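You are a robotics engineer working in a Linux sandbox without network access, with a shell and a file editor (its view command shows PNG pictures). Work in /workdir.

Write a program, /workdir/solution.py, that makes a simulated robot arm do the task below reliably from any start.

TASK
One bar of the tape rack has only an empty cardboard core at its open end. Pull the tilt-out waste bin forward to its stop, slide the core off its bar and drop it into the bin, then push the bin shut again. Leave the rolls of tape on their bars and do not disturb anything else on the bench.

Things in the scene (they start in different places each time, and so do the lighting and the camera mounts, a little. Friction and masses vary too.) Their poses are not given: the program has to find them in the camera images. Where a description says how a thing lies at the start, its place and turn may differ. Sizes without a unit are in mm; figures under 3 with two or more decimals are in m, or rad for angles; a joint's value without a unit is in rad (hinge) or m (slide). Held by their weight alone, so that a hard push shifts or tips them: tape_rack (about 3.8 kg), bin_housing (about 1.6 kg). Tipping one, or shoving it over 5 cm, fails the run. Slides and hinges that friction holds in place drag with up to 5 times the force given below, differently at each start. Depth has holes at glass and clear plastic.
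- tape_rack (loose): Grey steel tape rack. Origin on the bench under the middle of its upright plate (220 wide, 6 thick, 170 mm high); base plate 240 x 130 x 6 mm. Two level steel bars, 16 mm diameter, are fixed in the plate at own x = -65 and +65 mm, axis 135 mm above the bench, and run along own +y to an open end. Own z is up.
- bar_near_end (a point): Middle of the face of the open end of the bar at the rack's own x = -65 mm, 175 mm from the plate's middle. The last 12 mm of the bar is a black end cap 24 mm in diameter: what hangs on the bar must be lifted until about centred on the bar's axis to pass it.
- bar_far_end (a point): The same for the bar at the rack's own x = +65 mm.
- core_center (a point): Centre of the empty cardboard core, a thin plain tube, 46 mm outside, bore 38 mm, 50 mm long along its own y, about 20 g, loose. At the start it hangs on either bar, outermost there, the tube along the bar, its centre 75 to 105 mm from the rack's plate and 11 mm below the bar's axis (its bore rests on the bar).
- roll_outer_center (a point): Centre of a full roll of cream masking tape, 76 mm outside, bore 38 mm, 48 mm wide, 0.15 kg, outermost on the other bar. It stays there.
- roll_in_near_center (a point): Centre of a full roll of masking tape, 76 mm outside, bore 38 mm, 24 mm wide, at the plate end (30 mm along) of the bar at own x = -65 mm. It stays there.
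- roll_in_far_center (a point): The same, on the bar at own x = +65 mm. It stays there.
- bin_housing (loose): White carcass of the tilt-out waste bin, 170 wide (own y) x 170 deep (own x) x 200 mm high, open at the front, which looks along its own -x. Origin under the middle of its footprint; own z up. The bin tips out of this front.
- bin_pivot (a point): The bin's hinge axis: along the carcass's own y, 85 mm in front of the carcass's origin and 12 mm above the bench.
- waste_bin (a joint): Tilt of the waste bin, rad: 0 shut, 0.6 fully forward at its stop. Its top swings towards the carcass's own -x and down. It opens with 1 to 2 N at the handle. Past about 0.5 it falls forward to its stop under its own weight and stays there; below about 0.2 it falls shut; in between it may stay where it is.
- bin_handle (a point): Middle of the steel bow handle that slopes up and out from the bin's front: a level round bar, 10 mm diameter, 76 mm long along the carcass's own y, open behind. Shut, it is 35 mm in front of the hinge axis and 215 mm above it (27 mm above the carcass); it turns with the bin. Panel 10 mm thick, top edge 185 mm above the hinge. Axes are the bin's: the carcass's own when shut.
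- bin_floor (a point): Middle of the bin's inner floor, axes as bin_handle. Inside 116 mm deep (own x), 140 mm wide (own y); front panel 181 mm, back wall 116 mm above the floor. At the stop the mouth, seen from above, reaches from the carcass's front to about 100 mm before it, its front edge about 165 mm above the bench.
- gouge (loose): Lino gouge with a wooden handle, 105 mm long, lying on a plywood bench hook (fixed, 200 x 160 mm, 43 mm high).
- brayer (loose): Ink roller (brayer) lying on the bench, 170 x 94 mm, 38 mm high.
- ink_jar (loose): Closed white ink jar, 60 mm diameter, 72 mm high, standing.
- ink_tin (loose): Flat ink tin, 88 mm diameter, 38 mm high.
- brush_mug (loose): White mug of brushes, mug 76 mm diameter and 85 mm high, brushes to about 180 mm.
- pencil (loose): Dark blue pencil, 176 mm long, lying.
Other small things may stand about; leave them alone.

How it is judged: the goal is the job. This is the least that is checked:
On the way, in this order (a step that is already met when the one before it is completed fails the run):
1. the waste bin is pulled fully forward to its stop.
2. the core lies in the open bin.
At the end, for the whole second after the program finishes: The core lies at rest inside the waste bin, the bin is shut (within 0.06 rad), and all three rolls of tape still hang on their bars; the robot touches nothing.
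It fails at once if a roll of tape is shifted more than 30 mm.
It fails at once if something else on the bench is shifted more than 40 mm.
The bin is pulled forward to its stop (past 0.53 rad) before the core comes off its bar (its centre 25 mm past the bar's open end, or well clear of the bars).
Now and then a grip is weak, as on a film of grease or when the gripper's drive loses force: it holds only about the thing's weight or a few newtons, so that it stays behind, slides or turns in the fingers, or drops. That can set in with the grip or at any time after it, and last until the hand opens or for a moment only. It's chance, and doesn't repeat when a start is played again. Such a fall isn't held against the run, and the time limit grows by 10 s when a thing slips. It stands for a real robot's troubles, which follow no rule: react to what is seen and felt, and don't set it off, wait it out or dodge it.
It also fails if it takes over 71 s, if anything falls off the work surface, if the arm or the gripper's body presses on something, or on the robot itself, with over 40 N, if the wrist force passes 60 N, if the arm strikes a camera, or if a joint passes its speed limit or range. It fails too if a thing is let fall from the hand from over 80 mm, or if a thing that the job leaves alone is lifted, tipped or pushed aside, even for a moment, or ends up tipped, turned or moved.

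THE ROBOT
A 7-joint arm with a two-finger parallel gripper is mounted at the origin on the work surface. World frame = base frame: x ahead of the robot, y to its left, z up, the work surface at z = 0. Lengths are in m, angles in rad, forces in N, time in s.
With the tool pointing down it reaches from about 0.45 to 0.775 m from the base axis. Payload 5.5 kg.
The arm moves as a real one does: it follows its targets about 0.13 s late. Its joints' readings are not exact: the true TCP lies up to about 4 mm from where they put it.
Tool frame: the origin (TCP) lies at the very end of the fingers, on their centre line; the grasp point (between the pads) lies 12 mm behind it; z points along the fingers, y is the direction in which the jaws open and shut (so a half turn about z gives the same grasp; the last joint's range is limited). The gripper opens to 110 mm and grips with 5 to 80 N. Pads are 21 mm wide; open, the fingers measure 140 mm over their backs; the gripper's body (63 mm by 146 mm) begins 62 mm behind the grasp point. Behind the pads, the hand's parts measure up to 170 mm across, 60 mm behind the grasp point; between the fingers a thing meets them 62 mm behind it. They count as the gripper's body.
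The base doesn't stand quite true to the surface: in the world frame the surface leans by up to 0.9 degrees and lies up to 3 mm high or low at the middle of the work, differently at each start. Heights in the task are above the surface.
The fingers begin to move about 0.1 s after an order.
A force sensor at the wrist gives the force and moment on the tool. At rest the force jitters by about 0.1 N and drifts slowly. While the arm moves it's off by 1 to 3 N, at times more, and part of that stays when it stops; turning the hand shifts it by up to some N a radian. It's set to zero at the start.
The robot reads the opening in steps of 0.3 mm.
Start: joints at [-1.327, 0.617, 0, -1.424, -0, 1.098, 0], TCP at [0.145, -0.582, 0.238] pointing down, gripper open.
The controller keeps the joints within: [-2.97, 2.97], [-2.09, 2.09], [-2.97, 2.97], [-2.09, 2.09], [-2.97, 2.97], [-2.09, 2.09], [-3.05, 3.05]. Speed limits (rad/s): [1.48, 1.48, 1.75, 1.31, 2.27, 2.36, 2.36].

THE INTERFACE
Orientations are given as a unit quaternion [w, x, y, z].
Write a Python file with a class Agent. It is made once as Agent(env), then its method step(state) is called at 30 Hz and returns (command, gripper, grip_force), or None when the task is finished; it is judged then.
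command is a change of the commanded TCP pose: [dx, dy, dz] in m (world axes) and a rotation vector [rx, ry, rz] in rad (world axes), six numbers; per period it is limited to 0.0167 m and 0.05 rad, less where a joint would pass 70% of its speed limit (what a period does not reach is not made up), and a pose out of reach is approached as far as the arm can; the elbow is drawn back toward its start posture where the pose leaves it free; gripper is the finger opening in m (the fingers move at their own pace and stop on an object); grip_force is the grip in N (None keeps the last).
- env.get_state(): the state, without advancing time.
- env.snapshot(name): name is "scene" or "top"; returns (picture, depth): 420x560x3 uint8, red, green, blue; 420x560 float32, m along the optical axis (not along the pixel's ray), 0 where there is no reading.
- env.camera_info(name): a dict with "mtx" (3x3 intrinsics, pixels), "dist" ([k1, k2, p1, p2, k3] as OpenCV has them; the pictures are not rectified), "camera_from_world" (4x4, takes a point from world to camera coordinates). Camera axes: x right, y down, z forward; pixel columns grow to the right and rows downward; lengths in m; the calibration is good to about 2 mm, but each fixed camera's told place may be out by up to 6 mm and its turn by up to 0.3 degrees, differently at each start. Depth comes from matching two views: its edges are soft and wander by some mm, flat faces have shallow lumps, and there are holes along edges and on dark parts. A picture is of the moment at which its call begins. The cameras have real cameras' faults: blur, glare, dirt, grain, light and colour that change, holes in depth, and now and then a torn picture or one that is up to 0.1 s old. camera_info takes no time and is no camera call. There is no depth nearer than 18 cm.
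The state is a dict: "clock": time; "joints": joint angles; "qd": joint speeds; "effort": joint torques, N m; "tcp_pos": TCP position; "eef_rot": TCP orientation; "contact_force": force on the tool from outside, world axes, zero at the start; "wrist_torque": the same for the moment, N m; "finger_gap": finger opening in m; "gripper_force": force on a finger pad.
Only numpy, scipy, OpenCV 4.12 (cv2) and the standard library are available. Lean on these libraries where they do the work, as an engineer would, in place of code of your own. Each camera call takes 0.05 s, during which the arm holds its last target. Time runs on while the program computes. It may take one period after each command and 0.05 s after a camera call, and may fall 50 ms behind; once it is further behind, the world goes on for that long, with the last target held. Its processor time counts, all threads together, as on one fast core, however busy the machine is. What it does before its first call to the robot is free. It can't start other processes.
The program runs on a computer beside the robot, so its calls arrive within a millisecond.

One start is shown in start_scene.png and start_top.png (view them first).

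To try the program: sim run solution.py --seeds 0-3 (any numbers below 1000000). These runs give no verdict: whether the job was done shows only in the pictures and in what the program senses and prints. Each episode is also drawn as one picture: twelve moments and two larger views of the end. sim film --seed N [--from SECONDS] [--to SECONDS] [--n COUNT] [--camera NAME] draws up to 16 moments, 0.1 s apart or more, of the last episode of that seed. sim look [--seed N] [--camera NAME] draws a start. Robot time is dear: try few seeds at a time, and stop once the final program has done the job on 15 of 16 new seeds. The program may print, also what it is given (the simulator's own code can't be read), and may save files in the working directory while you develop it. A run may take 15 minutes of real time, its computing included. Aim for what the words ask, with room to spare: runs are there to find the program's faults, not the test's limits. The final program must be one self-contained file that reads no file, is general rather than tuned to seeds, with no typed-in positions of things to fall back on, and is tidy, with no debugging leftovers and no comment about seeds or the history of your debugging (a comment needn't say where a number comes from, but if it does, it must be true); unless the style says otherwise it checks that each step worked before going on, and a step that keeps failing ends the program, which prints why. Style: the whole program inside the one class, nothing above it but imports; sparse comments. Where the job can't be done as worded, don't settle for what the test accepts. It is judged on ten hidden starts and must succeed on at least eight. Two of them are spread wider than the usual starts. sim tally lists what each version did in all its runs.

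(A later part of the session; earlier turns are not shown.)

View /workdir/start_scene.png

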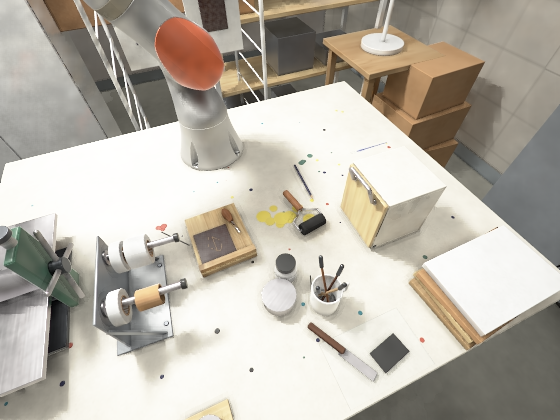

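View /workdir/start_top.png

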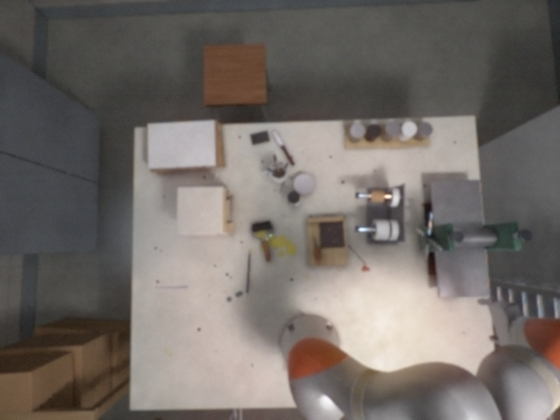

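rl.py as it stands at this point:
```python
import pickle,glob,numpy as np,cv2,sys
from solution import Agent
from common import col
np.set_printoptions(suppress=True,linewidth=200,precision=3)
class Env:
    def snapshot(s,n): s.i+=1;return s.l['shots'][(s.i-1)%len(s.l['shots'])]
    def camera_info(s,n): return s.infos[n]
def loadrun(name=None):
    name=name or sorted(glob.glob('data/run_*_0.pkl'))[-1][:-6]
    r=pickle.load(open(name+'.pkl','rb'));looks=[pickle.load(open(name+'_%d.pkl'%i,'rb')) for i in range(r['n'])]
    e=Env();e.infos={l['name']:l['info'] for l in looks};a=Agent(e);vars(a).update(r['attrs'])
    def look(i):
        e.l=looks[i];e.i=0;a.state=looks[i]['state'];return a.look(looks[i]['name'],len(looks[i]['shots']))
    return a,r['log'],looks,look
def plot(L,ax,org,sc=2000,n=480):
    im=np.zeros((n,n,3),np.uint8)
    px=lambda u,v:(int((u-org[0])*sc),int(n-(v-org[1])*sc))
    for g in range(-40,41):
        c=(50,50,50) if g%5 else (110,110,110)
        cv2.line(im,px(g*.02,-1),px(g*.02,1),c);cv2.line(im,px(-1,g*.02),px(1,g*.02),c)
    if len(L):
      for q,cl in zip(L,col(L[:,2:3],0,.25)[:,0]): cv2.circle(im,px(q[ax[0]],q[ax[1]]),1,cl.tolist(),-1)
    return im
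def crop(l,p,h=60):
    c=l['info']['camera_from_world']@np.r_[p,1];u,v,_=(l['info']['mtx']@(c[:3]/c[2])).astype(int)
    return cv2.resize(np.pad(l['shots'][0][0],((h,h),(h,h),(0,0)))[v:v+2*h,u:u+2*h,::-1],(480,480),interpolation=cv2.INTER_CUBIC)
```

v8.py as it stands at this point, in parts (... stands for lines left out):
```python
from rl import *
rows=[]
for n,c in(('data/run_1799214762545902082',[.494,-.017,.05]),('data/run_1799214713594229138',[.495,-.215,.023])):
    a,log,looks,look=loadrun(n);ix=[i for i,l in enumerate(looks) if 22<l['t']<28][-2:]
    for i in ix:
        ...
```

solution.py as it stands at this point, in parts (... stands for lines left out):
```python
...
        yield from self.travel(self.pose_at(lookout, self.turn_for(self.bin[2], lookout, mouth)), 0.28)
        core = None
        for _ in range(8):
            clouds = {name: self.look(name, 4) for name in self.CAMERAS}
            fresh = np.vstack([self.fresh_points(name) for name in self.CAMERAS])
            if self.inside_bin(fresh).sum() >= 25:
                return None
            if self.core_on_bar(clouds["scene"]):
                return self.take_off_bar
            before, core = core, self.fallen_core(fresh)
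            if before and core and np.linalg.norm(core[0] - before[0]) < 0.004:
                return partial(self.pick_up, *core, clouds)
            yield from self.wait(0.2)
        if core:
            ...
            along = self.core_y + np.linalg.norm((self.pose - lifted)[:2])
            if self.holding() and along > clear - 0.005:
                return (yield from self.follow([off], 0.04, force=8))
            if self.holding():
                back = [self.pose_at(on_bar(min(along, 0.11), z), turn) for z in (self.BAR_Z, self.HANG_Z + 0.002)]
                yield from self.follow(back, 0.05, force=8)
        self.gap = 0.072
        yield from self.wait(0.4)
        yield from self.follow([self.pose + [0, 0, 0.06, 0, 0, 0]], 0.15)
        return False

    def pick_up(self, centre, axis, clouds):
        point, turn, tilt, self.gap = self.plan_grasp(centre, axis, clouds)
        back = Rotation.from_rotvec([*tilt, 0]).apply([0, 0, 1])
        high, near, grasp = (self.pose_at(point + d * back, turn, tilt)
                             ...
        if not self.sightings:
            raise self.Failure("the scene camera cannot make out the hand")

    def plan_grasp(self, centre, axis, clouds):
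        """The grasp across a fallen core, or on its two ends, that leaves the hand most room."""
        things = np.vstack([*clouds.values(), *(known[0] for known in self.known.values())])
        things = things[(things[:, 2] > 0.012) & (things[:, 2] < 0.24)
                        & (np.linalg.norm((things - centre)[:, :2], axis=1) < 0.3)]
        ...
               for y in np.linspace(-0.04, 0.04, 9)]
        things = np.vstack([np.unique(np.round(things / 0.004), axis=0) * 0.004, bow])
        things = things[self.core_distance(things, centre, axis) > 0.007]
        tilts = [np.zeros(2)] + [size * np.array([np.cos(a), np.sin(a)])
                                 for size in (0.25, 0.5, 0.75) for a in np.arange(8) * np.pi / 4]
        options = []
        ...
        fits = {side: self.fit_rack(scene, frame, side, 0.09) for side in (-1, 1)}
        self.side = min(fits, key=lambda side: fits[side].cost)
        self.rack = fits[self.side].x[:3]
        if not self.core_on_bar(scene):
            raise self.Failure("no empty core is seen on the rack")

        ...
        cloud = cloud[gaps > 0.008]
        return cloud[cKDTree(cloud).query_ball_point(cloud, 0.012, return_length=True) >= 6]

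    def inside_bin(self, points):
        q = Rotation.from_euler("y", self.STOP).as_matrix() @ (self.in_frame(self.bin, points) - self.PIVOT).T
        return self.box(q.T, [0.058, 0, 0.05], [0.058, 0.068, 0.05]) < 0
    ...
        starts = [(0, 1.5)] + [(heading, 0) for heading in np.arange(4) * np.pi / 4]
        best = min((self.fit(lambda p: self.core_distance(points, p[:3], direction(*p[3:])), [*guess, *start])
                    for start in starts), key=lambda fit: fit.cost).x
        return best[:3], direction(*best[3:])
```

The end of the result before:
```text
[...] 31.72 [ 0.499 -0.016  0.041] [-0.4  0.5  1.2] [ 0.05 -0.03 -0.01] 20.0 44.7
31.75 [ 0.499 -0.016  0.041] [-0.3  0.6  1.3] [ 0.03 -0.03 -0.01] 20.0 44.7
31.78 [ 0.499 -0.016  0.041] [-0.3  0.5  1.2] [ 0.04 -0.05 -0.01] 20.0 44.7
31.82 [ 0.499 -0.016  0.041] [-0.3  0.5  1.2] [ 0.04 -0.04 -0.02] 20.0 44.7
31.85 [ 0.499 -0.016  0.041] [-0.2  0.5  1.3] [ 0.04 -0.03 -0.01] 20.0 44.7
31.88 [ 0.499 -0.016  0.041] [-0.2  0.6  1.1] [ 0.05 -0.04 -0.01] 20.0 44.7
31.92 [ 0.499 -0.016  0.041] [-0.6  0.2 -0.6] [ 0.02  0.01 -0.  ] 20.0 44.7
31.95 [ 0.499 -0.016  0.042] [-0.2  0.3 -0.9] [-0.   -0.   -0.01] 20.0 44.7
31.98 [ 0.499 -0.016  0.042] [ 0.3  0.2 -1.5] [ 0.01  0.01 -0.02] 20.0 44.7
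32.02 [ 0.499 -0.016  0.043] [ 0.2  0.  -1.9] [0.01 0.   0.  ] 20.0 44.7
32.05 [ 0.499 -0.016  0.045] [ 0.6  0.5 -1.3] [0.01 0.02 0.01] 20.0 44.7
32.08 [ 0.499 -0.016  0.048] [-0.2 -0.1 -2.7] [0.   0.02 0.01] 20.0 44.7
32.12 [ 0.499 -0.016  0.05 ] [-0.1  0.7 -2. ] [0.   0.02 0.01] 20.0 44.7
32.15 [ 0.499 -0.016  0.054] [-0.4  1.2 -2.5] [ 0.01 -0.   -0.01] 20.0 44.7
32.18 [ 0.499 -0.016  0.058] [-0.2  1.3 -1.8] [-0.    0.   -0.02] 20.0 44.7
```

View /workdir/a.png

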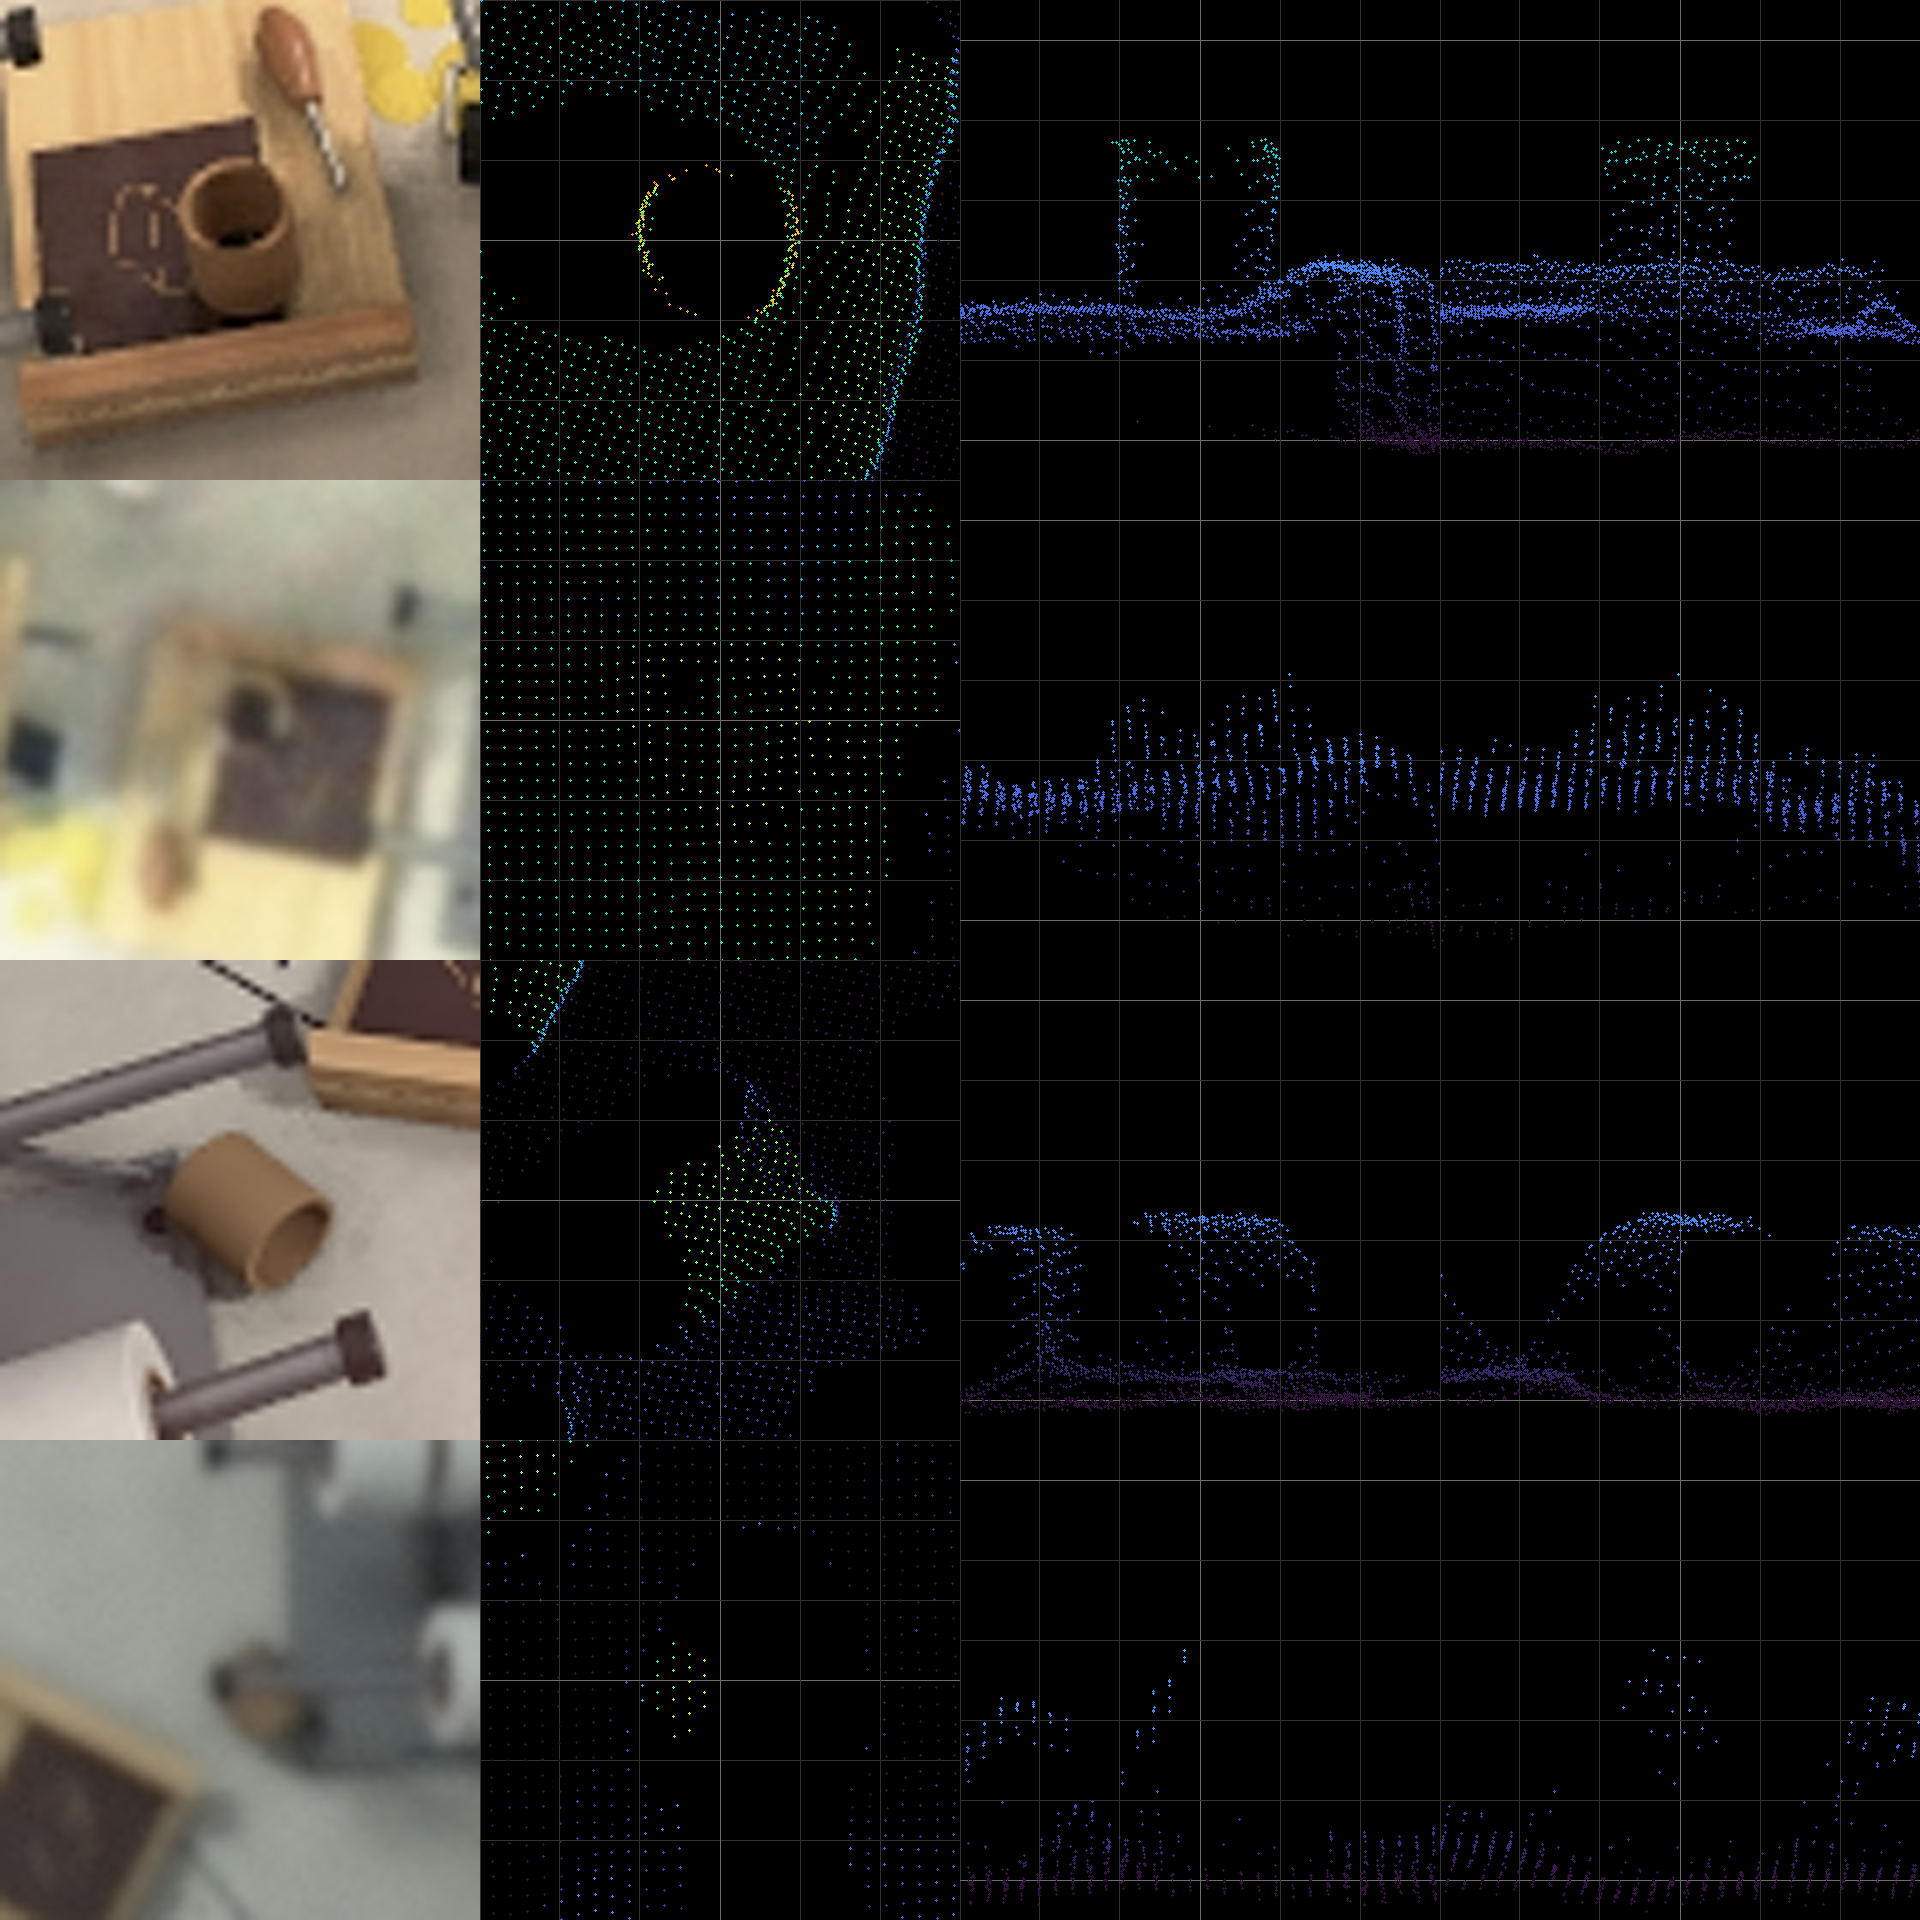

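```bash
cd /workdir; python3 - <<'E'
s=open('solution.py').read()
def rep(a,b):
    global s
    assert s.count(a)==1,(a,s.count(a)); s=s.replace(a,b)
rep('''            if self.holding():
                back = [self.pose_at(on_bar(min(along, 0.11), z), turn) for z in (self.BAR_Z, self.HANG_Z + 0.002)]
                yield from self.follow(back, 0.05, force=8)
''','''            if self.holding() and along > 0.125:
                yield from self.follow([self.pose_at(on_bar(0.12, self.BAR_Z), turn)], 0.04, force=6)
''')
rep('''            clouds = {name: self.look(name, 4) for name in self.CAMERAS}
''','''            scene, _ = (self.look(name, 4) for name in self.CAMERAS)
''')
rep('self.core_on_bar(clouds["scene"])','self.core_on_bar(scene)')
rep("partial(self.pick_up, *core, clouds)","partial(self.pick_up, *core)")
rep("def pick_up(self, centre, axis, clouds)","def pick_up(self, centre, axis)")
rep("self.plan_grasp(centre, axis, clouds)","self.plan_grasp(centre, axis)")
rep("def plan_grasp(self, centre, axis, clouds)","def plan_grasp(self, centre, axis)")
a=s.index("        things = np.vstack([*clouds"); b=s.index("        tilts = [np.zeros")
s=s[:a]+'''        things = self.obstacles()
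        things = things[(np.linalg.norm((things - centre)[:, :2], axis=1) < 0.3)
                        & (self.core_distance(things, centre, axis) > 0.008)]
'''+s[b:]
rep('''    def inside_bin(self''','''    def obstacles(self):
        """All that stands on the bench in the last looks, with the ridges of thin things such as bars and brushes."""
        clouds = []
        for name, depth in self.depths.items():
            ridges = depth - cv2.erode(np.where(depth > 0, depth, 9), np.ones((3, 3), np.uint8)) < 0.005
            clouds += [self.cloud(name), self.cloud(name, edges=True, among=ridges)]
        points = np.vstack(clouds)
        return np.unique(np.round(points[(points[:, 2] > 0.012) & (points[:, 2] < 0.27)] / 0.003), axis=0) * 0.003

    def inside_bin(self''')
rep('''        return best[:3], direction(*best[3:])
''','''        centre, axis = best[:3], direction(*best[3:])
        if abs(axis[2]) > 0.8:
            centre[2] += 0.006  # Blur wears down the thin rim of a standing tube.
        return centre, axis
''')
open('solution.py','w').write(s)
E
cat > v9.py <<'E'
from rl import *
import time
for n in('data/run_1799214762545902082','data/run_1799214713594229138'):
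    a,log,looks,look=loadrun(n);ix=[i for i,l in enumerate(looks) if 22<l['t']<28][-2:]
    for i in ix: look(i)
    a.pose=np.array([0,0,0,1.5,0,0]);t=time.process_time()
    c=a.fallen_core(np.vstack([a.fresh_points(k) for k in a.CAMERAS]));print(c,a.plan_grasp(*c),time.process_time()-t)
    O=a.obstacles()
print(a.fallen_core(np.zeros((0,3))),a.inside_bin(np.zeros((0,3))))
cv2.imwrite('a.png',plot(O[np.argsort(O[:,2])],(1,0),(-.5,0),1100,1100))
E
python3 v9.py; cat solution.py
```

View /workdir/a.png

```text
(array([ 0.494, -0.017,  0.055]), array([-0.005,  0.045, -0.999])) (array([ 0.494, -0.017,  0.059]), np.float64(1.1482755085131107), array([0., 0.]), 0.068) 1.457396281
(array([ 0.495, -0.215,  0.023]), array([ 0.855,  0.519, -0.012])) (array([ 0.493, -0.215,  0.026]), np.float64(1.8541453818035438), array([-0. , -0.5]), 0.068) 1.2145078579999997
None []
from functools import partial
from itertools import product

import cv2
import numpy as np
from scipy.ndimage import uniform_filter1d
from scipy.optimize import least_squares
from scipy.spatial import cKDTree
from scipy.spatial.transform import Rotation


class Agent:
    """Opens the tilt-out bin, puts the empty tape core into it and shuts it."""

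    RATE = 30
    PAD_DEPTH = 0.012
    WRIST_LENGTH = 0.272
    SHOULDER = np.array([0, 0, 0.36])
    WRIST_REACH = (0.425, 0.785)
    BODY = ([0, 0, -0.11], [0.0245, 0.0725, 0.0365])
    GRIP = 20.0
    SHALLOW = 0.005
    TRIES = 4

    CAMERAS = ("scene", "top")
    CELL = 0.006
    MAP_X = np.arange(0.15, 0.95, CELL)
    MAP_Y = np.arange(-0.7, 0.8, CELL)

    BAR_X, BAR_Z, BAR_END, HANG_Z = 0.065, 0.135, 0.175, 0.124
    CORE_RADIUS, CORE_HALF = 0.023, 0.025
    PIVOT = np.array([-0.085, 0, 0.012])
    HANDLE = np.array([-0.035, 0, 0.215])
    STOP = 0.6

    class Failure(Exception):
        pass

    def __init__(self, env):
        cv2.setNumThreads(1)
        self.env = env
        self.gap = 0.028
        self.rays, self.benches, self.depths = {}, {}, {}
        self.sightings = []
        self.script = self.job()

    def step(self, state):
        self.state = state
        try:
            command = next(self.script, None)
        except self.Failure as why:
            print(f"Stopped at {state['clock']:.1f} s: {why}")
            return None
        return None if command is None else (command, self.gap, self.GRIP)

    def job(self):
        self.survey()
        self.take_pose()
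        handle = self.handle_point(0)
        yield from self.sight_hand(handle + [0, 0, 0.05], self.turn_for(self.bin[2], handle), 0.35)
        yield from self.set_bin(self.STOP)
        yield from self.bin_core()
        yield from self.set_bin(0.0)

    # ---- The steps of the job

    def set_bin(self, goal):
        angle = self.STOP - goal
        for _ in range(self.TRIES):
            felt = yield from self.swing_bin(angle, goal)
            angle = np.clip((yield from self.bin_angle()), 0, self.STOP)
            if abs(angle - goal) < (0.055 if felt else 0.03):
                return
        raise self.Failure(f"the bin stays at {angle:.2f} rad and will not go to {goal:.2f} rad")

    def swing_bin(self, start, end):
        """Cage the handle between the fingers and lead it along its arc. Returns whether the stop was felt."""
        way = 1 if end > 0 else -1
        arc = np.array([self.handle_point(a) for a in [*np.linspace(start, end - 0.01 * way, 12), end + 0.07 * way]])
        # The pad creeps across the bar in the direction in which its friction helps the swing.
        share = np.linspace(0, 1, 12)
        arc[:, 2] += np.r_[0.003 - 0.005 * share, -0.004] if end > 0 else np.r_[0.01 * share ** 0.6 - 0.005, 0.006]
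        turn = self.turn_for(self.bin[2], arc[0])
        *swing, beyond = (self.pose_at(point, turn) for point in arc)
        felt, drag = False, []

        def note_drag():
            drag.append(self.state["gripper_force"])
            return True

        self.gap = 0.028
        yield from self.travel(swing[0] + [0, 0, 0.035, 0, 0, 0], 0.265)
        if (yield from self.follow(swing[:1], 0.04, force=4)):
            self.gap = 0.018
            yield from self.wait(0.25)
            if (yield from self.follow(swing, 0.06, force=9, carry_on=note_drag)):
                limit = np.median(drag[-20:-8]) + 0.7
                felt = not (yield from self.follow([beyond], 0.008, force=6,
                                                   carry_on=lambda: self.state["gripper_force"] < limit))
                back = swing[-1] - beyond
                yield from self.follow([self.pose + 0.005 * back / np.linalg.norm(back)], 0.05)
            self.gap = 0.024
            yield from self.wait(0.2)
        yield from self.follow([self.pose + [0, 0, 0.06, 0, 0, 0]], 0.12)
        return felt

    def bin_core(self):
        fetch = self.take_off_bar
        for _ in range(self.TRIES):
            released = (yield from fetch()) and (yield from self.put_in_bin())
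            fetch = yield from self.find_core(released)
            if fetch is None:
                return
        raise self.Failure(f"the core is still not in the bin after {self.TRIES} tries")

    def find_core(self, released):
        """Look with the arm out of the way. Returns the step that fetches the core, or None if it is in the bin."""
        mouth = self.frame_point(self.bin, self.PIVOT)
        aside = np.arctan2(mouth[1], mouth[0]) + 0.3
        lookout = np.array([0.52 * np.cos(aside), 0.52 * np.sin(aside), 0.3])
        yield from self.travel(self.pose_at(lookout, self.turn_for(self.bin[2], lookout, mouth)), 0.28)
        core = None
        for _ in range(8):
            scene, _ = (self.look(name, 4) for name in self.CAMERAS)
            fresh = np.vstack([self.fresh_points(name) for name in self.CAMERAS])
            if self.inside_bin(fresh).sum() >= 25:
                return None
            if self.core_on_bar(scene):
                return self.take_off_bar
            before, core = core, self.fallen_core(fresh)
            if before and core and np.linalg.norm(core[0] - before[0]) < 0.004:
                return partial(self.pick_up, *core)
            yield from self.wait(0.2)
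        if core:
            raise self.Failure("the fallen core does not come to rest")
        if not released:
            raise self.Failure("the core was lost and neither camera can see it")
        print("The core was let go deep in the bin and is seen nowhere else; taking it to be hidden there.")
        return None

    def take_off_bar(self):
        def on_bar(along, height):
            return self.frame_point(self.rack, [self.side * self.BAR_X, along, height + self.SHALLOW])

        core = on_bar(self.core_y, self.HANG_Z)
        turn = self.turn_for(self.rack[2], core, self.frame_point(self.bin, self.PIVOT))
        self.gap = 0.072
        yield from self.sight_hand(core + [0, 0, 0.09], turn, 0.265)
        if len(self.known["top"]) == 1:
            self.learn_open_bin()
        yield from self.follow([self.pose_at(core + [0, 0, 0.06], turn)], 0.15)
        if (yield from self.follow([self.pose_at(core, turn)], 0.08, force=5)) and (yield from self.grip()):
            width = self.state["finger_gap"]

            def firm():
                return abs(self.state["finger_gap"] - width) < 0.002 and self.state["gripper_force"] > self.GRIP / 2

            clear = self.BAR_END + self.CORE_HALF
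            lifted, off = (self.pose_at(on_bar(y, self.BAR_Z), turn) for y in (self.core_y, clear + 0.015))
            if (yield from self.follow([lifted, off], 0.06, force=4.5, carry_on=firm)):
                return True
            yield from self.wait(0.2)
            along = self.core_y + np.linalg.norm((self.pose - lifted)[:2])
            if self.holding() and along > clear - 0.005:
                return (yield from self.follow([off], 0.04, force=8))
            if self.holding() and along > 0.125:
                yield from self.follow([self.pose_at(on_bar(0.12, self.BAR_Z), turn)], 0.04, force=6)
        self.gap = 0.072
        yield from self.wait(0.4)
        yield from self.follow([self.pose + [0, 0, 0.06, 0, 0, 0]], 0.15)
        return False

    def pick_up(self, centre, axis):
        point, turn, tilt, self.gap = self.plan_grasp(centre, axis)
        back = Rotation.from_rotvec([*tilt, 0]).apply([0, 0, 1])
        high, near, grasp = (self.pose_at(point + d * back, turn, tilt)
                             for d in (max(0.06, (0.25 - point[2]) / back[2]), 0.045, 0))
        yield from self.travel(high, 0.27)
        if (yield from self.follow([near], 0.15, force=6)):
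            yield from self.follow([grasp], 0.04, force=3.5)
        held = np.linalg.norm((self.pose - grasp)[:3]) < 0.015 and (yield from self.grip())
        if not held:
            self.gap = 0.07
            yield from self.wait(0.3)
        yield from self.follow([high], 0.18)
        return held and self.holding()

    def put_in_bin(self):
        """Lower the core deep into the bin, leaning the hand clear of the carcass, and let go."""
        lean = 0.2
        back = np.array([-np.sin(lean), 0, np.cos(lean)])
        tilt = lean * np.array([np.sin(self.bin[2]), -np.cos(self.bin[2])])
        lowest = np.array([self.PIVOT[0] - 0.025, 0, 0.123])
        turn = self.turn_for(self.bin[2] + np.pi / 2, self.frame_point(self.bin, lowest))
        # The ends of the gripper's body stop just above the bin's side walls.
        jaws = self.tcp_for(self.pose_at(self.frame_point(self.bin, lowest), turn, tilt))[1].apply([0, 1, 0])
        lowest += back * self.BODY[1][1] * abs(jaws @ self.benches["scene"][0][:, 2])
        above, inside, low = (self.pose_at(self.frame_point(self.bin, lowest + d * back), turn, tilt)
                              for d in (0.12, 0.009, 0))
        if not (yield from self.travel(above, 0.245, 0.32, self.holding)):
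            return False
        for force in (4, 6, 6):
            if (yield from self.follow([inside], 0.08, force=force + 1, carry_on=self.holding)):
                yield from self.follow([low], 0.012, force=force - 1)
            held = self.holding()
            if not held or self.pose[2] < low[2] + 0.025:
                self.gap = 0.066
                yield from self.wait(0.5)
                yield from self.follow([above], 0.15)
                return held
            yield from self.follow([above], 0.1)
        raise self.Failure("something keeps the hand from going down into the bin")

    def grip(self):
        """Close on the core, and take hold anew if the pads report too little force."""
        wide = self.gap
        for _ in range(2):
            self.gap = 0.03
            yield from self.wait(0.6)
            if not self.holding():
                return False
            if self.state["gripper_force"] > self.GRIP / 2:
                return True
            self.gap = wide
            yield from self.wait(0.4)
        return False

    def holding(self):
        return self.state["finger_gap"] > 0.036

    def sight_hand(self, point, turn, height):
        """Measure the scene camera's offset from the arm by fitting the gripper's body, seen corner on."""
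        view = np.linalg.inv(self.env.camera_info("scene")["camera_from_world"])[:3, 3] - point
        corner_on = np.arctan2(view[1], view[0]) + np.pi / 4
        turn += (corner_on - turn + np.pi / 4) % (np.pi / 2) - np.pi / 4
        yield from self.travel(self.pose_at(point, turn), height)
        axes = self.tool_rotation().as_matrix()
        for _ in range(self.TRIES):
            cloud = self.to_world(self.look("scene", 4)) - self.state["tcp_pos"]
            shift = np.zeros(3)
            for margin in (0.02, 0.006):
                q = (cloud - shift) @ axes
                flange = (abs(q[:, 1]) < 0.04) & (q[:, 2] < -0.135)
                body = cloud[(self.box(q, *self.BODY) < margin) & (q[:, 2] < -0.08) & ~flange]
                if len(body) < 150:
                    break
                fit = self.fit(lambda s: self.box((body - s) @ axes, *self.BODY), shift)
                shift = fit.x
            else:
                if np.median(abs(fit.fun)) < 0.002 and np.linalg.norm(shift) < 0.022:
                    self.sightings.append((self.state["tcp_pos"], shift))
                    return
        if not self.sightings:
            raise self.Failure("the scene camera cannot make out the hand")

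    def plan_grasp(self, centre, axis):
        """The grasp across a fallen core, or on its two ends, that leaves the hand most room."""
        things = self.obstacles()
        things = things[(np.linalg.norm((things - centre)[:, :2], axis=1) < 0.3)
                        & (self.core_distance(things, centre, axis) > 0.008)]
        tilts = [np.zeros(2)] + [size * np.array([np.cos(a), np.sin(a)])
                                 for size in (0.25, 0.5, 0.75) for a in np.arange(8) * np.pi / 4]
        options = []
        for heading, tilt in product(np.arctan2(axis[1], axis[0]) + np.arange(12) * np.pi / 12, tilts):
            turn = self.turn_for(heading, centre)
            rotation = self.tcp_for(self.pose_at(centre, turn, tilt))[1]
            axes = rotation.as_matrix()
            skew = abs(axes[:, 1] @ axis)
            if 0.35 < skew < 0.96 or (rotation * self.upright(turn, tilt).inv()).magnitude() > 0.05:
                continue
            on_ends = skew > 0.5
            point, gap = centre - axes[:, 2] * (0.014 if on_ends else self.SHALLOW - 0.001), 0.072 if on_ends else 0.068
            q = (things - point) @ axes
            q[:, 1] = abs(q[:, 1])
            room = min(self.box(q, [0, gap / 2 + 0.004, -0.19], [0.011, 0.012, 0.202]).min(),
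                       self.box(q, [0, 0, -0.26], [0.032, 0.075, 0.2]).min(),
                       self.box(q, [0, 0, -0.35], [0.07, 0.07, 0.2]).min(),
                       point[2] + abs(axes[2]) @ [-0.011, -gap / 2 - 0.015, -self.PAD_DEPTH])
            cost = 0.006 * np.linalg.norm(tilt) + (0.004 if on_ends else 0.008 * skew)
            options.append((min(room, 0.008) - cost, room, (point, turn, tilt, gap)))
        options = [option for option in options if option[1] > 0]
        if not options:
            raise self.Failure("the fallen core lies where the hand cannot get at it")
        return max(options, key=lambda option: option[0])[2]

    # ---- Motion. A pose is the grasp point, the jaws' heading and the tool's tilt about x and y.

    def pose_at(self, point, turn, tilt=(0, 0)):
        point = self.to_world(point)
        if self.sightings:
            places, shifts = map(np.array, zip(*self.sightings))
            weights = 1 / (np.sum((places - point)[:, :2] ** 2, axis=1) + 1e-3)
            point = point - np.average(shifts, axis=0, weights=weights)
        return np.r_[point, turn, tilt]

    def turn_for(self, heading, *places):
        """The equivalent jaw heading nearest the present one that keeps the last joint in range."""
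        turns = heading + np.pi * np.arange(-4, 5)
        joint = np.max([abs(np.arctan2(p[1], p[0]) + np.pi / 2 - turns) for p in places], axis=0)
        return turns[np.argmin(abs(turns - self.pose[3]) + 100 * np.maximum(joint - 2.2, 0))]

    def tool_rotation(self):
        return Rotation.from_quat(self.state["eef_rot"], scalar_first=True)

    @staticmethod
    def upright(turn, tilt):
        return Rotation.from_rotvec([*tilt, 0]) * Rotation.from_euler("xz", [np.pi, turn + np.pi / 2])

    def tcp_for(self, pose):
        """TCP position and rotation for a pose, leaning the tool where the wrist would be out of reach."""
< truncated lines 314-358 >
...          felt += 0.5 * (self.state["contact_force"] - rest - felt)
            if force and np.linalg.norm(felt) > force:
                self.pose = path[max(i - 6, 0)]
                yield from self.wait(0.35)
                return False
            if carry_on and not carry_on():
                return False
        return True

    def travel(self, goal, height, speed=0.42, carry_on=None):
        """Rise to a height, swing round the base and come down on the goal."""
        ends = np.array([self.pose, goal])
        ends[:, 2] = np.maximum(ends[:, 2], height)
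        share = np.linspace(0, 1, 12)[:, None]
        poses = ends[0] + share * (ends[1] - ends[0])
        polar = np.c_[np.hypot(ends[:, 0], ends[:, 1]), np.arctan2(ends[:, 1], ends[:, 0])]
        radius, angle = (polar[0] + share * (polar[1] - polar[0])).T
        poses[:, 0], poses[:, 1] = radius * np.cos(angle), radius * np.sin(angle)
        if not (yield from self.follow([*poses, goal], speed, carry_on=carry_on)):
            return False
        # Whatever the controller clipped on the way is made up here.
        for _ in range(self.TRIES):
            yield from self.wait(0.1)
            error = self.state["tcp_pos"] - self.target[0]
            if np.linalg.norm(error) < 0.001 and (self.tool_rotation() * self.target[1].inv()).magnitude() < 0.005:
                return True
            self.target = self.state["tcp_pos"], self.tool_rotation()
            self.pose = goal + np.r_[error, 0, 0, 0]
            yield from self.follow([goal], 0.1)
        raise self.Failure("the arm cannot reach its goal")

    # ---- Vision. Clouds are in the bench frame, whose z is the height above the surface.

    def look(self, name, frames=3):
        """Take the median of several depth pictures and return its cloud."""
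        stack = np.array([self.env.snapshot(name)[1] for _ in range(frames)])
        stack[~(stack > 0)] = np.inf
        stack.sort(axis=0)
        valid = np.isfinite(stack).sum(axis=0)
        depth = np.mean([np.take_along_axis(stack, i[None], 0)[0] for i in ((valid - 1) // 2, valid // 2)], axis=0)
        self.depths[name] = np.where(valid > 0, depth, 0)
        return self.cloud(name)

    def cloud(self, name, edges=False, among=True):
        """The last look as points. Depth smears at edges, so they are left out unless thin things are wanted."""
        depth, info = self.depths[name], self.env.camera_info(name)
        step = cv2.morphologyEx(depth, cv2.MORPH_GRADIENT, np.ones((3, 3), np.uint8))
        keep = among & (depth > 0 if edges else step < 0.022 * depth)
        if name not in self.rays:
            pixels = np.indices(depth.shape, np.float32)[::-1].reshape(2, -1).T.copy()
            flat = cv2.undistortPoints(pixels[:, None], info["mtx"], info["dist"])
            self.rays[name] = np.dstack([flat.reshape(*depth.shape, 2), np.ones(depth.shape)])
        camera = info["camera_from_world"]
        cloud = (self.rays[name][keep] * depth[keep, None] - camera[:3, 3]) @ camera[:3, :3]
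        cloud = cloud[(cloud[:, 0] > 0.1) & (cloud[:, 0] < 1) & (abs(cloud[:, 1]) < 0.8) & (cloud[:, 2] > -0.04)]
        if name not in self.benches:
            self.benches[name] = self.find_bench(cloud)
        axes, origin = self.benches[name]
        return (cloud - origin) @ axes

    def find_bench(self, cloud):
        low = cloud[(cloud[:, 0] < 0.85) & (abs(cloud[:, 1]) < 0.55) & (cloud[:, 2] < 0.03)][::3]
        terms, near = np.c_[low[:, :2], np.ones(len(low))], slice(None)
        for band in (0.012, 0.006, 0.004, 0.003, 0.003):
            plane = np.linalg.lstsq(terms[near], low[near, 2], rcond=None)[0]
            near = abs(terms @ plane - low[:, 2]) < band
        return Rotation.from_rotvec([plane[1], -plane[0], 0]).as_matrix(), np.array([0, 0, plane[2]])

    def to_world(self, points):
        axes, origin = self.benches["scene"]
        return points @ axes.T + origin

    @staticmethod
    def frame_point(frame, point):
        return Rotation.from_euler("z", frame[2]).apply(point) + [frame[0], frame[1], 0]

    @staticmethod
    def in_frame(frame, points):
        c, s = np.cos(frame[2]), np.sin(frame[2])
        return (points - [frame[0], frame[1], 0]) @ np.array([[c, -s, 0], [s, c, 0], [0, 0, 1]])

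    def handle_point(self, angle):
        return self.frame_point(self.bin, self.tub_points(angle, self.HANDLE))

    def tub_points(self, angle, points):
        """Points of the tilting bin, given from its hinge, in the carcass's frame."""
        return self.PIVOT + Rotation.from_euler("y", -angle).apply(points)

    @staticmethod
    def fit(distances, guess):
        return least_squares(distances, guess, loss="cauchy", f_scale=0.003, x_scale="jac", xtol=1e-4, ftol=1e-4)

    @staticmethod
    def box(points, centre, half):
        q = abs(points - centre) - half
        return np.linalg.norm(np.maximum(q, 0), axis=1) + np.minimum(q.max(axis=1), 0)

    @staticmethod
    def cylinder(points, centre, radius, half):
        """Signed distance to a cylinder along y."""
        q = points - centre
        a, b = np.hypot(q[:, 0], q[:, 2]) - radius, abs(q[:, 1]) - half
        return np.hypot(np.maximum(a, 0), np.maximum(b, 0)) + np.minimum(np.maximum(a, b), 0)

    def rack_distance(self, q, side, core_y, roll_y):
        parts = [self.box(q, [0, 0.002, 0.085], [0.11, 0, 0.085]),
                 self.cylinder(q, [side * self.BAR_X, core_y, self.HANG_Z], self.CORE_RADIUS, self.CORE_HALF),
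                 self.cylinder(q, [-side * self.BAR_X, roll_y, self.HANG_Z], 0.038, 0.024)]
        q = np.c_[abs(q[:, 0]), q[:, 1:]]
        parts += [self.cylinder(q, [self.BAR_X, 0.03, self.HANG_Z], 0.038, 0.012),
                  self.cylinder(q, [self.BAR_X, self.BAR_END / 2, self.BAR_Z], 0.008, self.BAR_END / 2),
                  self.cylinder(q, [self.BAR_X, self.BAR_END - 0.006, self.BAR_Z], 0.012, 0.006)]
        return np.min(parts, axis=0)

    def search(self, cloud, low, high, template, span):
        """Best x, y and heading for a plan-view template of the points in a band of heights."""
        band = cloud[(cloud[:, 2] > low) & (cloud[:, 2] < high)]
        seen = np.float32(np.histogram2d(band[:, 0], band[:, 1], (self.MAP_X, self.MAP_Y))[0] > 0)
        x, y = self.CELL * np.mgrid[-36:37, -36:37]
        found = []
        for heading in np.radians(np.arange(0, span, 5)):
            c, s = np.cos(heading), np.sin(heading)
            kernel = np.float32(template(c * x + s * y, c * y - s * x))
            _, best, _, (j, i) = cv2.minMaxLoc(cv2.filter2D(seen, -1, kernel, borderType=cv2.BORDER_CONSTANT))
            found.append((best, self.MAP_X[i] + self.CELL / 2, self.MAP_Y[j] + self.CELL / 2, heading))
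        return np.array(max(found)[1:])

    @staticmethod
    def rack_template(x, y):
        x = abs(x)
        plate = (x < 0.11) & (abs(y) < 0.008)
        bars = (y > 0) & (abs(x - 0.065) < np.where(y < 0.045, 0.03, 0.02)) & (y < 0.175)
        empty = (x < 0.13) & (y > -0.04) & (y < 0.19) & ((y < -0.012) | (x > 0.11) | ((x < 0.025) & (y > 0.015)))
        return np.select([plate | bars, empty], [1, -1.5])

    @staticmethod
    def carcass_template(x, y):
        edge = np.maximum(abs(x), abs(y))
        return np.select([edge < 0.085, edge < 0.11], [1, -1])

    def fit_rack(self, cloud, frame, side, core_y, turns=(0,)):
        """The thin bars give the fit false minima, hence restarts from slightly turned frames."""
        points = cloud[self.box(self.in_frame(frame, cloud), [0, 0.085, 0.13], [0.125, 0.11, 0.06]) < 0]
        if len(points) < 100:
            raise self.Failure("the tape rack cannot be seen")
        guesses = [[*self.frame_point(frame, [0.04 * turn, 0, 0])[:2], frame[2] + turn, core_y, 0.09] for turn in turns]
        return min((self.fit(lambda p: self.rack_distance(self.in_frame(p, points), side, *p[3:]), guess)
                    for guess in guesses), key=lambda fit: fit.cost)

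    def fit_carcass(self, cloud, frame):
        """The square top leaves four headings; the handle, which stands above it, marks the front."""
        thin, middle = self.cloud("scene", edges=True), self.PIVOT + self.HANDLE
        frames = frame + np.arange(4)[:, None] * [0, 0, np.pi / 2]
        frame, handle = max(((f, thin[self.box(self.in_frame(f, thin), middle, [0.025, 0.05, 0.011]) < 0])
                             for f in frames), key=lambda pair: len(pair[1]))
        points = cloud[self.box(self.in_frame(frame, cloud), [0, 0, 0.12], [0.115, 0.11, 0.09]) < 0]
        front = thin[self.box(self.in_frame(frame, thin), [-0.095, 0, 0.09], [0.015, 0.055, 0.05]) < 0]
        points = np.vstack([points, front])
        if len(points) < 300 or len(handle) < 5:
            raise self.Failure("the waste bin or its handle cannot be seen")
        return self.fit(lambda p: np.r_[self.box(self.in_frame(p, points), [-0.005, 0, 0.1], [0.09, 0.085, 0.1]),
                                        self.in_frame(p, handle)[:, 0] - middle[0]], frame)

    def survey(self):
        scene, top = self.look("scene", 7), self.look("top", 5)
        both = np.vstack([scene, top])

        frame = self.search(both, 0.115, 0.18, self.rack_template, 360)
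        fits = {side: self.fit_rack(scene, frame, side, 0.09) for side in (-1, 1)}
        self.side = min(fits, key=lambda side: fits[side].cost)
        self.rack = fits[self.side].x[:3]
        if not self.core_on_bar(scene):
            raise self.Failure("no empty core is seen on the rack")

        frame = self.search(both, 0.19, 0.21, self.carcass_template, 90)
        carcass = self.fit_carcass(scene, frame)
        self.bin = carcass.x
        if max(np.median(abs(fit.fun)) for fit in (fits[self.side], carcass)) > 0.004:
            raise self.Failure("the rack or the bin does not look as described")

        # The rack, seen by both cameras, brings the top camera into line with the scene camera.
        middle = [0, 0.06, 0]
        shift = (self.frame_point(self.fit_rack(top, self.rack, self.side, self.core_y).x, middle)
                 - self.frame_point(self.rack, middle))
        axes, origin = self.benches["top"]
        self.benches["top"] = axes, origin + axes @ shift
        self.known = {"scene": [scene], "top": [top - shift]}
        self.backdrop = dict(self.depths)

    def bin_angle(self):
        """The bin's tilt, read from where the handle is on its circle round the hinge."""
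        for _ in range(self.TRIES):
            self.look("scene", 5)
            x, y, z = (self.in_frame(self.bin, self.cloud("scene", edges=True)) - self.PIVOT).T
            angles = np.arctan2(-x, z) - np.arctan2(-self.HANDLE[0], self.HANDLE[2])
            out = np.hypot(x, z) - np.linalg.norm(self.HANDLE)
            angles = angles[(abs(y) < 0.042) & (out > -0.016) & (out < 0.008) & (abs(angles - 0.3) < 0.36)]
            alike = abs(angles[:, None] - angles) < 0.025
            if alike.sum(axis=1).max(initial=0) >= 6:
                return np.median(angles[alike[alike.sum(axis=1).argmax()]])
            yield from self.follow([self.pose + [0, 0, 0.03, 0, 0, 0]], 0.12)
        raise self.Failure("the bin's handle cannot be seen")

    def learn_open_bin(self):
        for name in self.CAMERAS:
            cloud = self.look(name)
            self.known[name].append(cloud[self.in_frame(self.bin, cloud)[:, 0] > -0.27])
            self.backdrop[name] = np.maximum(self.backdrop[name], self.depths[name])

    def fresh_points(self, name):
        """Points of the last look on things that were not there before the core was moved."""
        backdrop = self.backdrop[name]
        cloud = self.cloud(name, among=(self.depths[name] < backdrop) | (backdrop == 0))
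        cloud = cloud[(cloud[:, 2] > 0.012) & (cloud[:, 2] < 0.23) & (np.hypot(cloud[:, 0], cloud[:, 1]) > 0.2)]
        gaps = cKDTree(np.vstack(self.known[name])).query(cloud, distance_upper_bound=0.02)[0]
        cloud = cloud[gaps > 0.008]
        return cloud[cKDTree(cloud).query_ball_point(cloud, 0.012, return_length=True) >= 6]

    def obstacles(self):
        """All that stands on the bench in the last looks, with the ridges of thin things such as bars and brushes."""
        clouds = []
        for name, depth in self.depths.items():
            ridges = depth - cv2.erode(np.where(depth > 0, depth, 9), np.ones((3, 3), np.uint8)) < 0.005
            clouds += [self.cloud(name), self.cloud(name, edges=True, among=ridges)]
        points = np.vstack(clouds)
        return np.unique(np.round(points[(points[:, 2] > 0.012) & (points[:, 2] < 0.27)] / 0.003), axis=0) * 0.003

    def inside_bin(self, points):
        q = Rotation.from_euler("y", self.STOP).as_matrix() @ (self.in_frame(self.bin, points) - self.PIVOT).T
        return self.box(q.T, [0.058, 0, 0.05], [0.058, 0.068, 0.05]) < 0

    def core_on_bar(self, cloud):
        """Whether the core still hangs on its bar; if so, it and the rack are measured anew."""
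        q = self.in_frame(self.rack, cloud) - [self.side * self.BAR_X, 0, self.HANG_Z]
        on_tube = abs(np.hypot(q[:, 0], q[:, 2]) - self.CORE_RADIUS) < 0.006
        along = q[on_tube & (abs(q[:, 0]) > 0.013) & (q[:, 1] > 0.05) & (q[:, 1] < 0.2), 1]
        if len(along) < 20:
            return False
        core = self.frame_point(self.rack, [self.side * self.BAR_X, np.percentile(along, [4, 96]).mean(), 0])
        self.rack = self.fit_rack(cloud, self.rack, self.side, np.median(along), (-0.03, 0, 0.03)).x[:3]
        self.core_y = self.in_frame(self.rack, core)[1]
        return True

    def core_distance(self, points, centre, axis):
        along = (points - centre) @ axis
        across = np.linalg.norm(points - centre - along[:, None] * axis, axis=1)
        return self.box(np.c_[across, along], [0.021, 0], [0.002, self.CORE_HALF])

    def fallen_core(self, points):
        """Centre and axis of the tube that best fits the densest clump of fresh points, if there is one."""
        crowd = cKDTree(points).query_ball_point(points, 0.03, return_length=True)
        if len(points) == 0 or crowd.max() < 30:
            return None
        points = points[np.linalg.norm(points - points[crowd.argmax()], axis=1) < 0.055]
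        guess = [*np.median(points[:, :2], axis=0), np.percentile(points[:, 2], 95) - self.CORE_RADIUS]

        def direction(heading, pitch):
            return Rotation.from_euler("yz", [pitch, heading]).apply([1, 0, 0])

        starts = [(0, 1.5)] + [(heading, 0) for heading in np.arange(4) * np.pi / 4]
        best = min((self.fit(lambda p: self.core_distance(points, p[:3], direction(*p[3:])), [*guess, *start])
                    for start in starts), key=lambda fit: fit.cost).x
        centre, axis = best[:3], direction(*best[3:])
        if abs(axis[2]) > 0.8:
            centre[2] += 0.006  # Blur wears down the thin rim of a standing tube.
        return centre, axis
```

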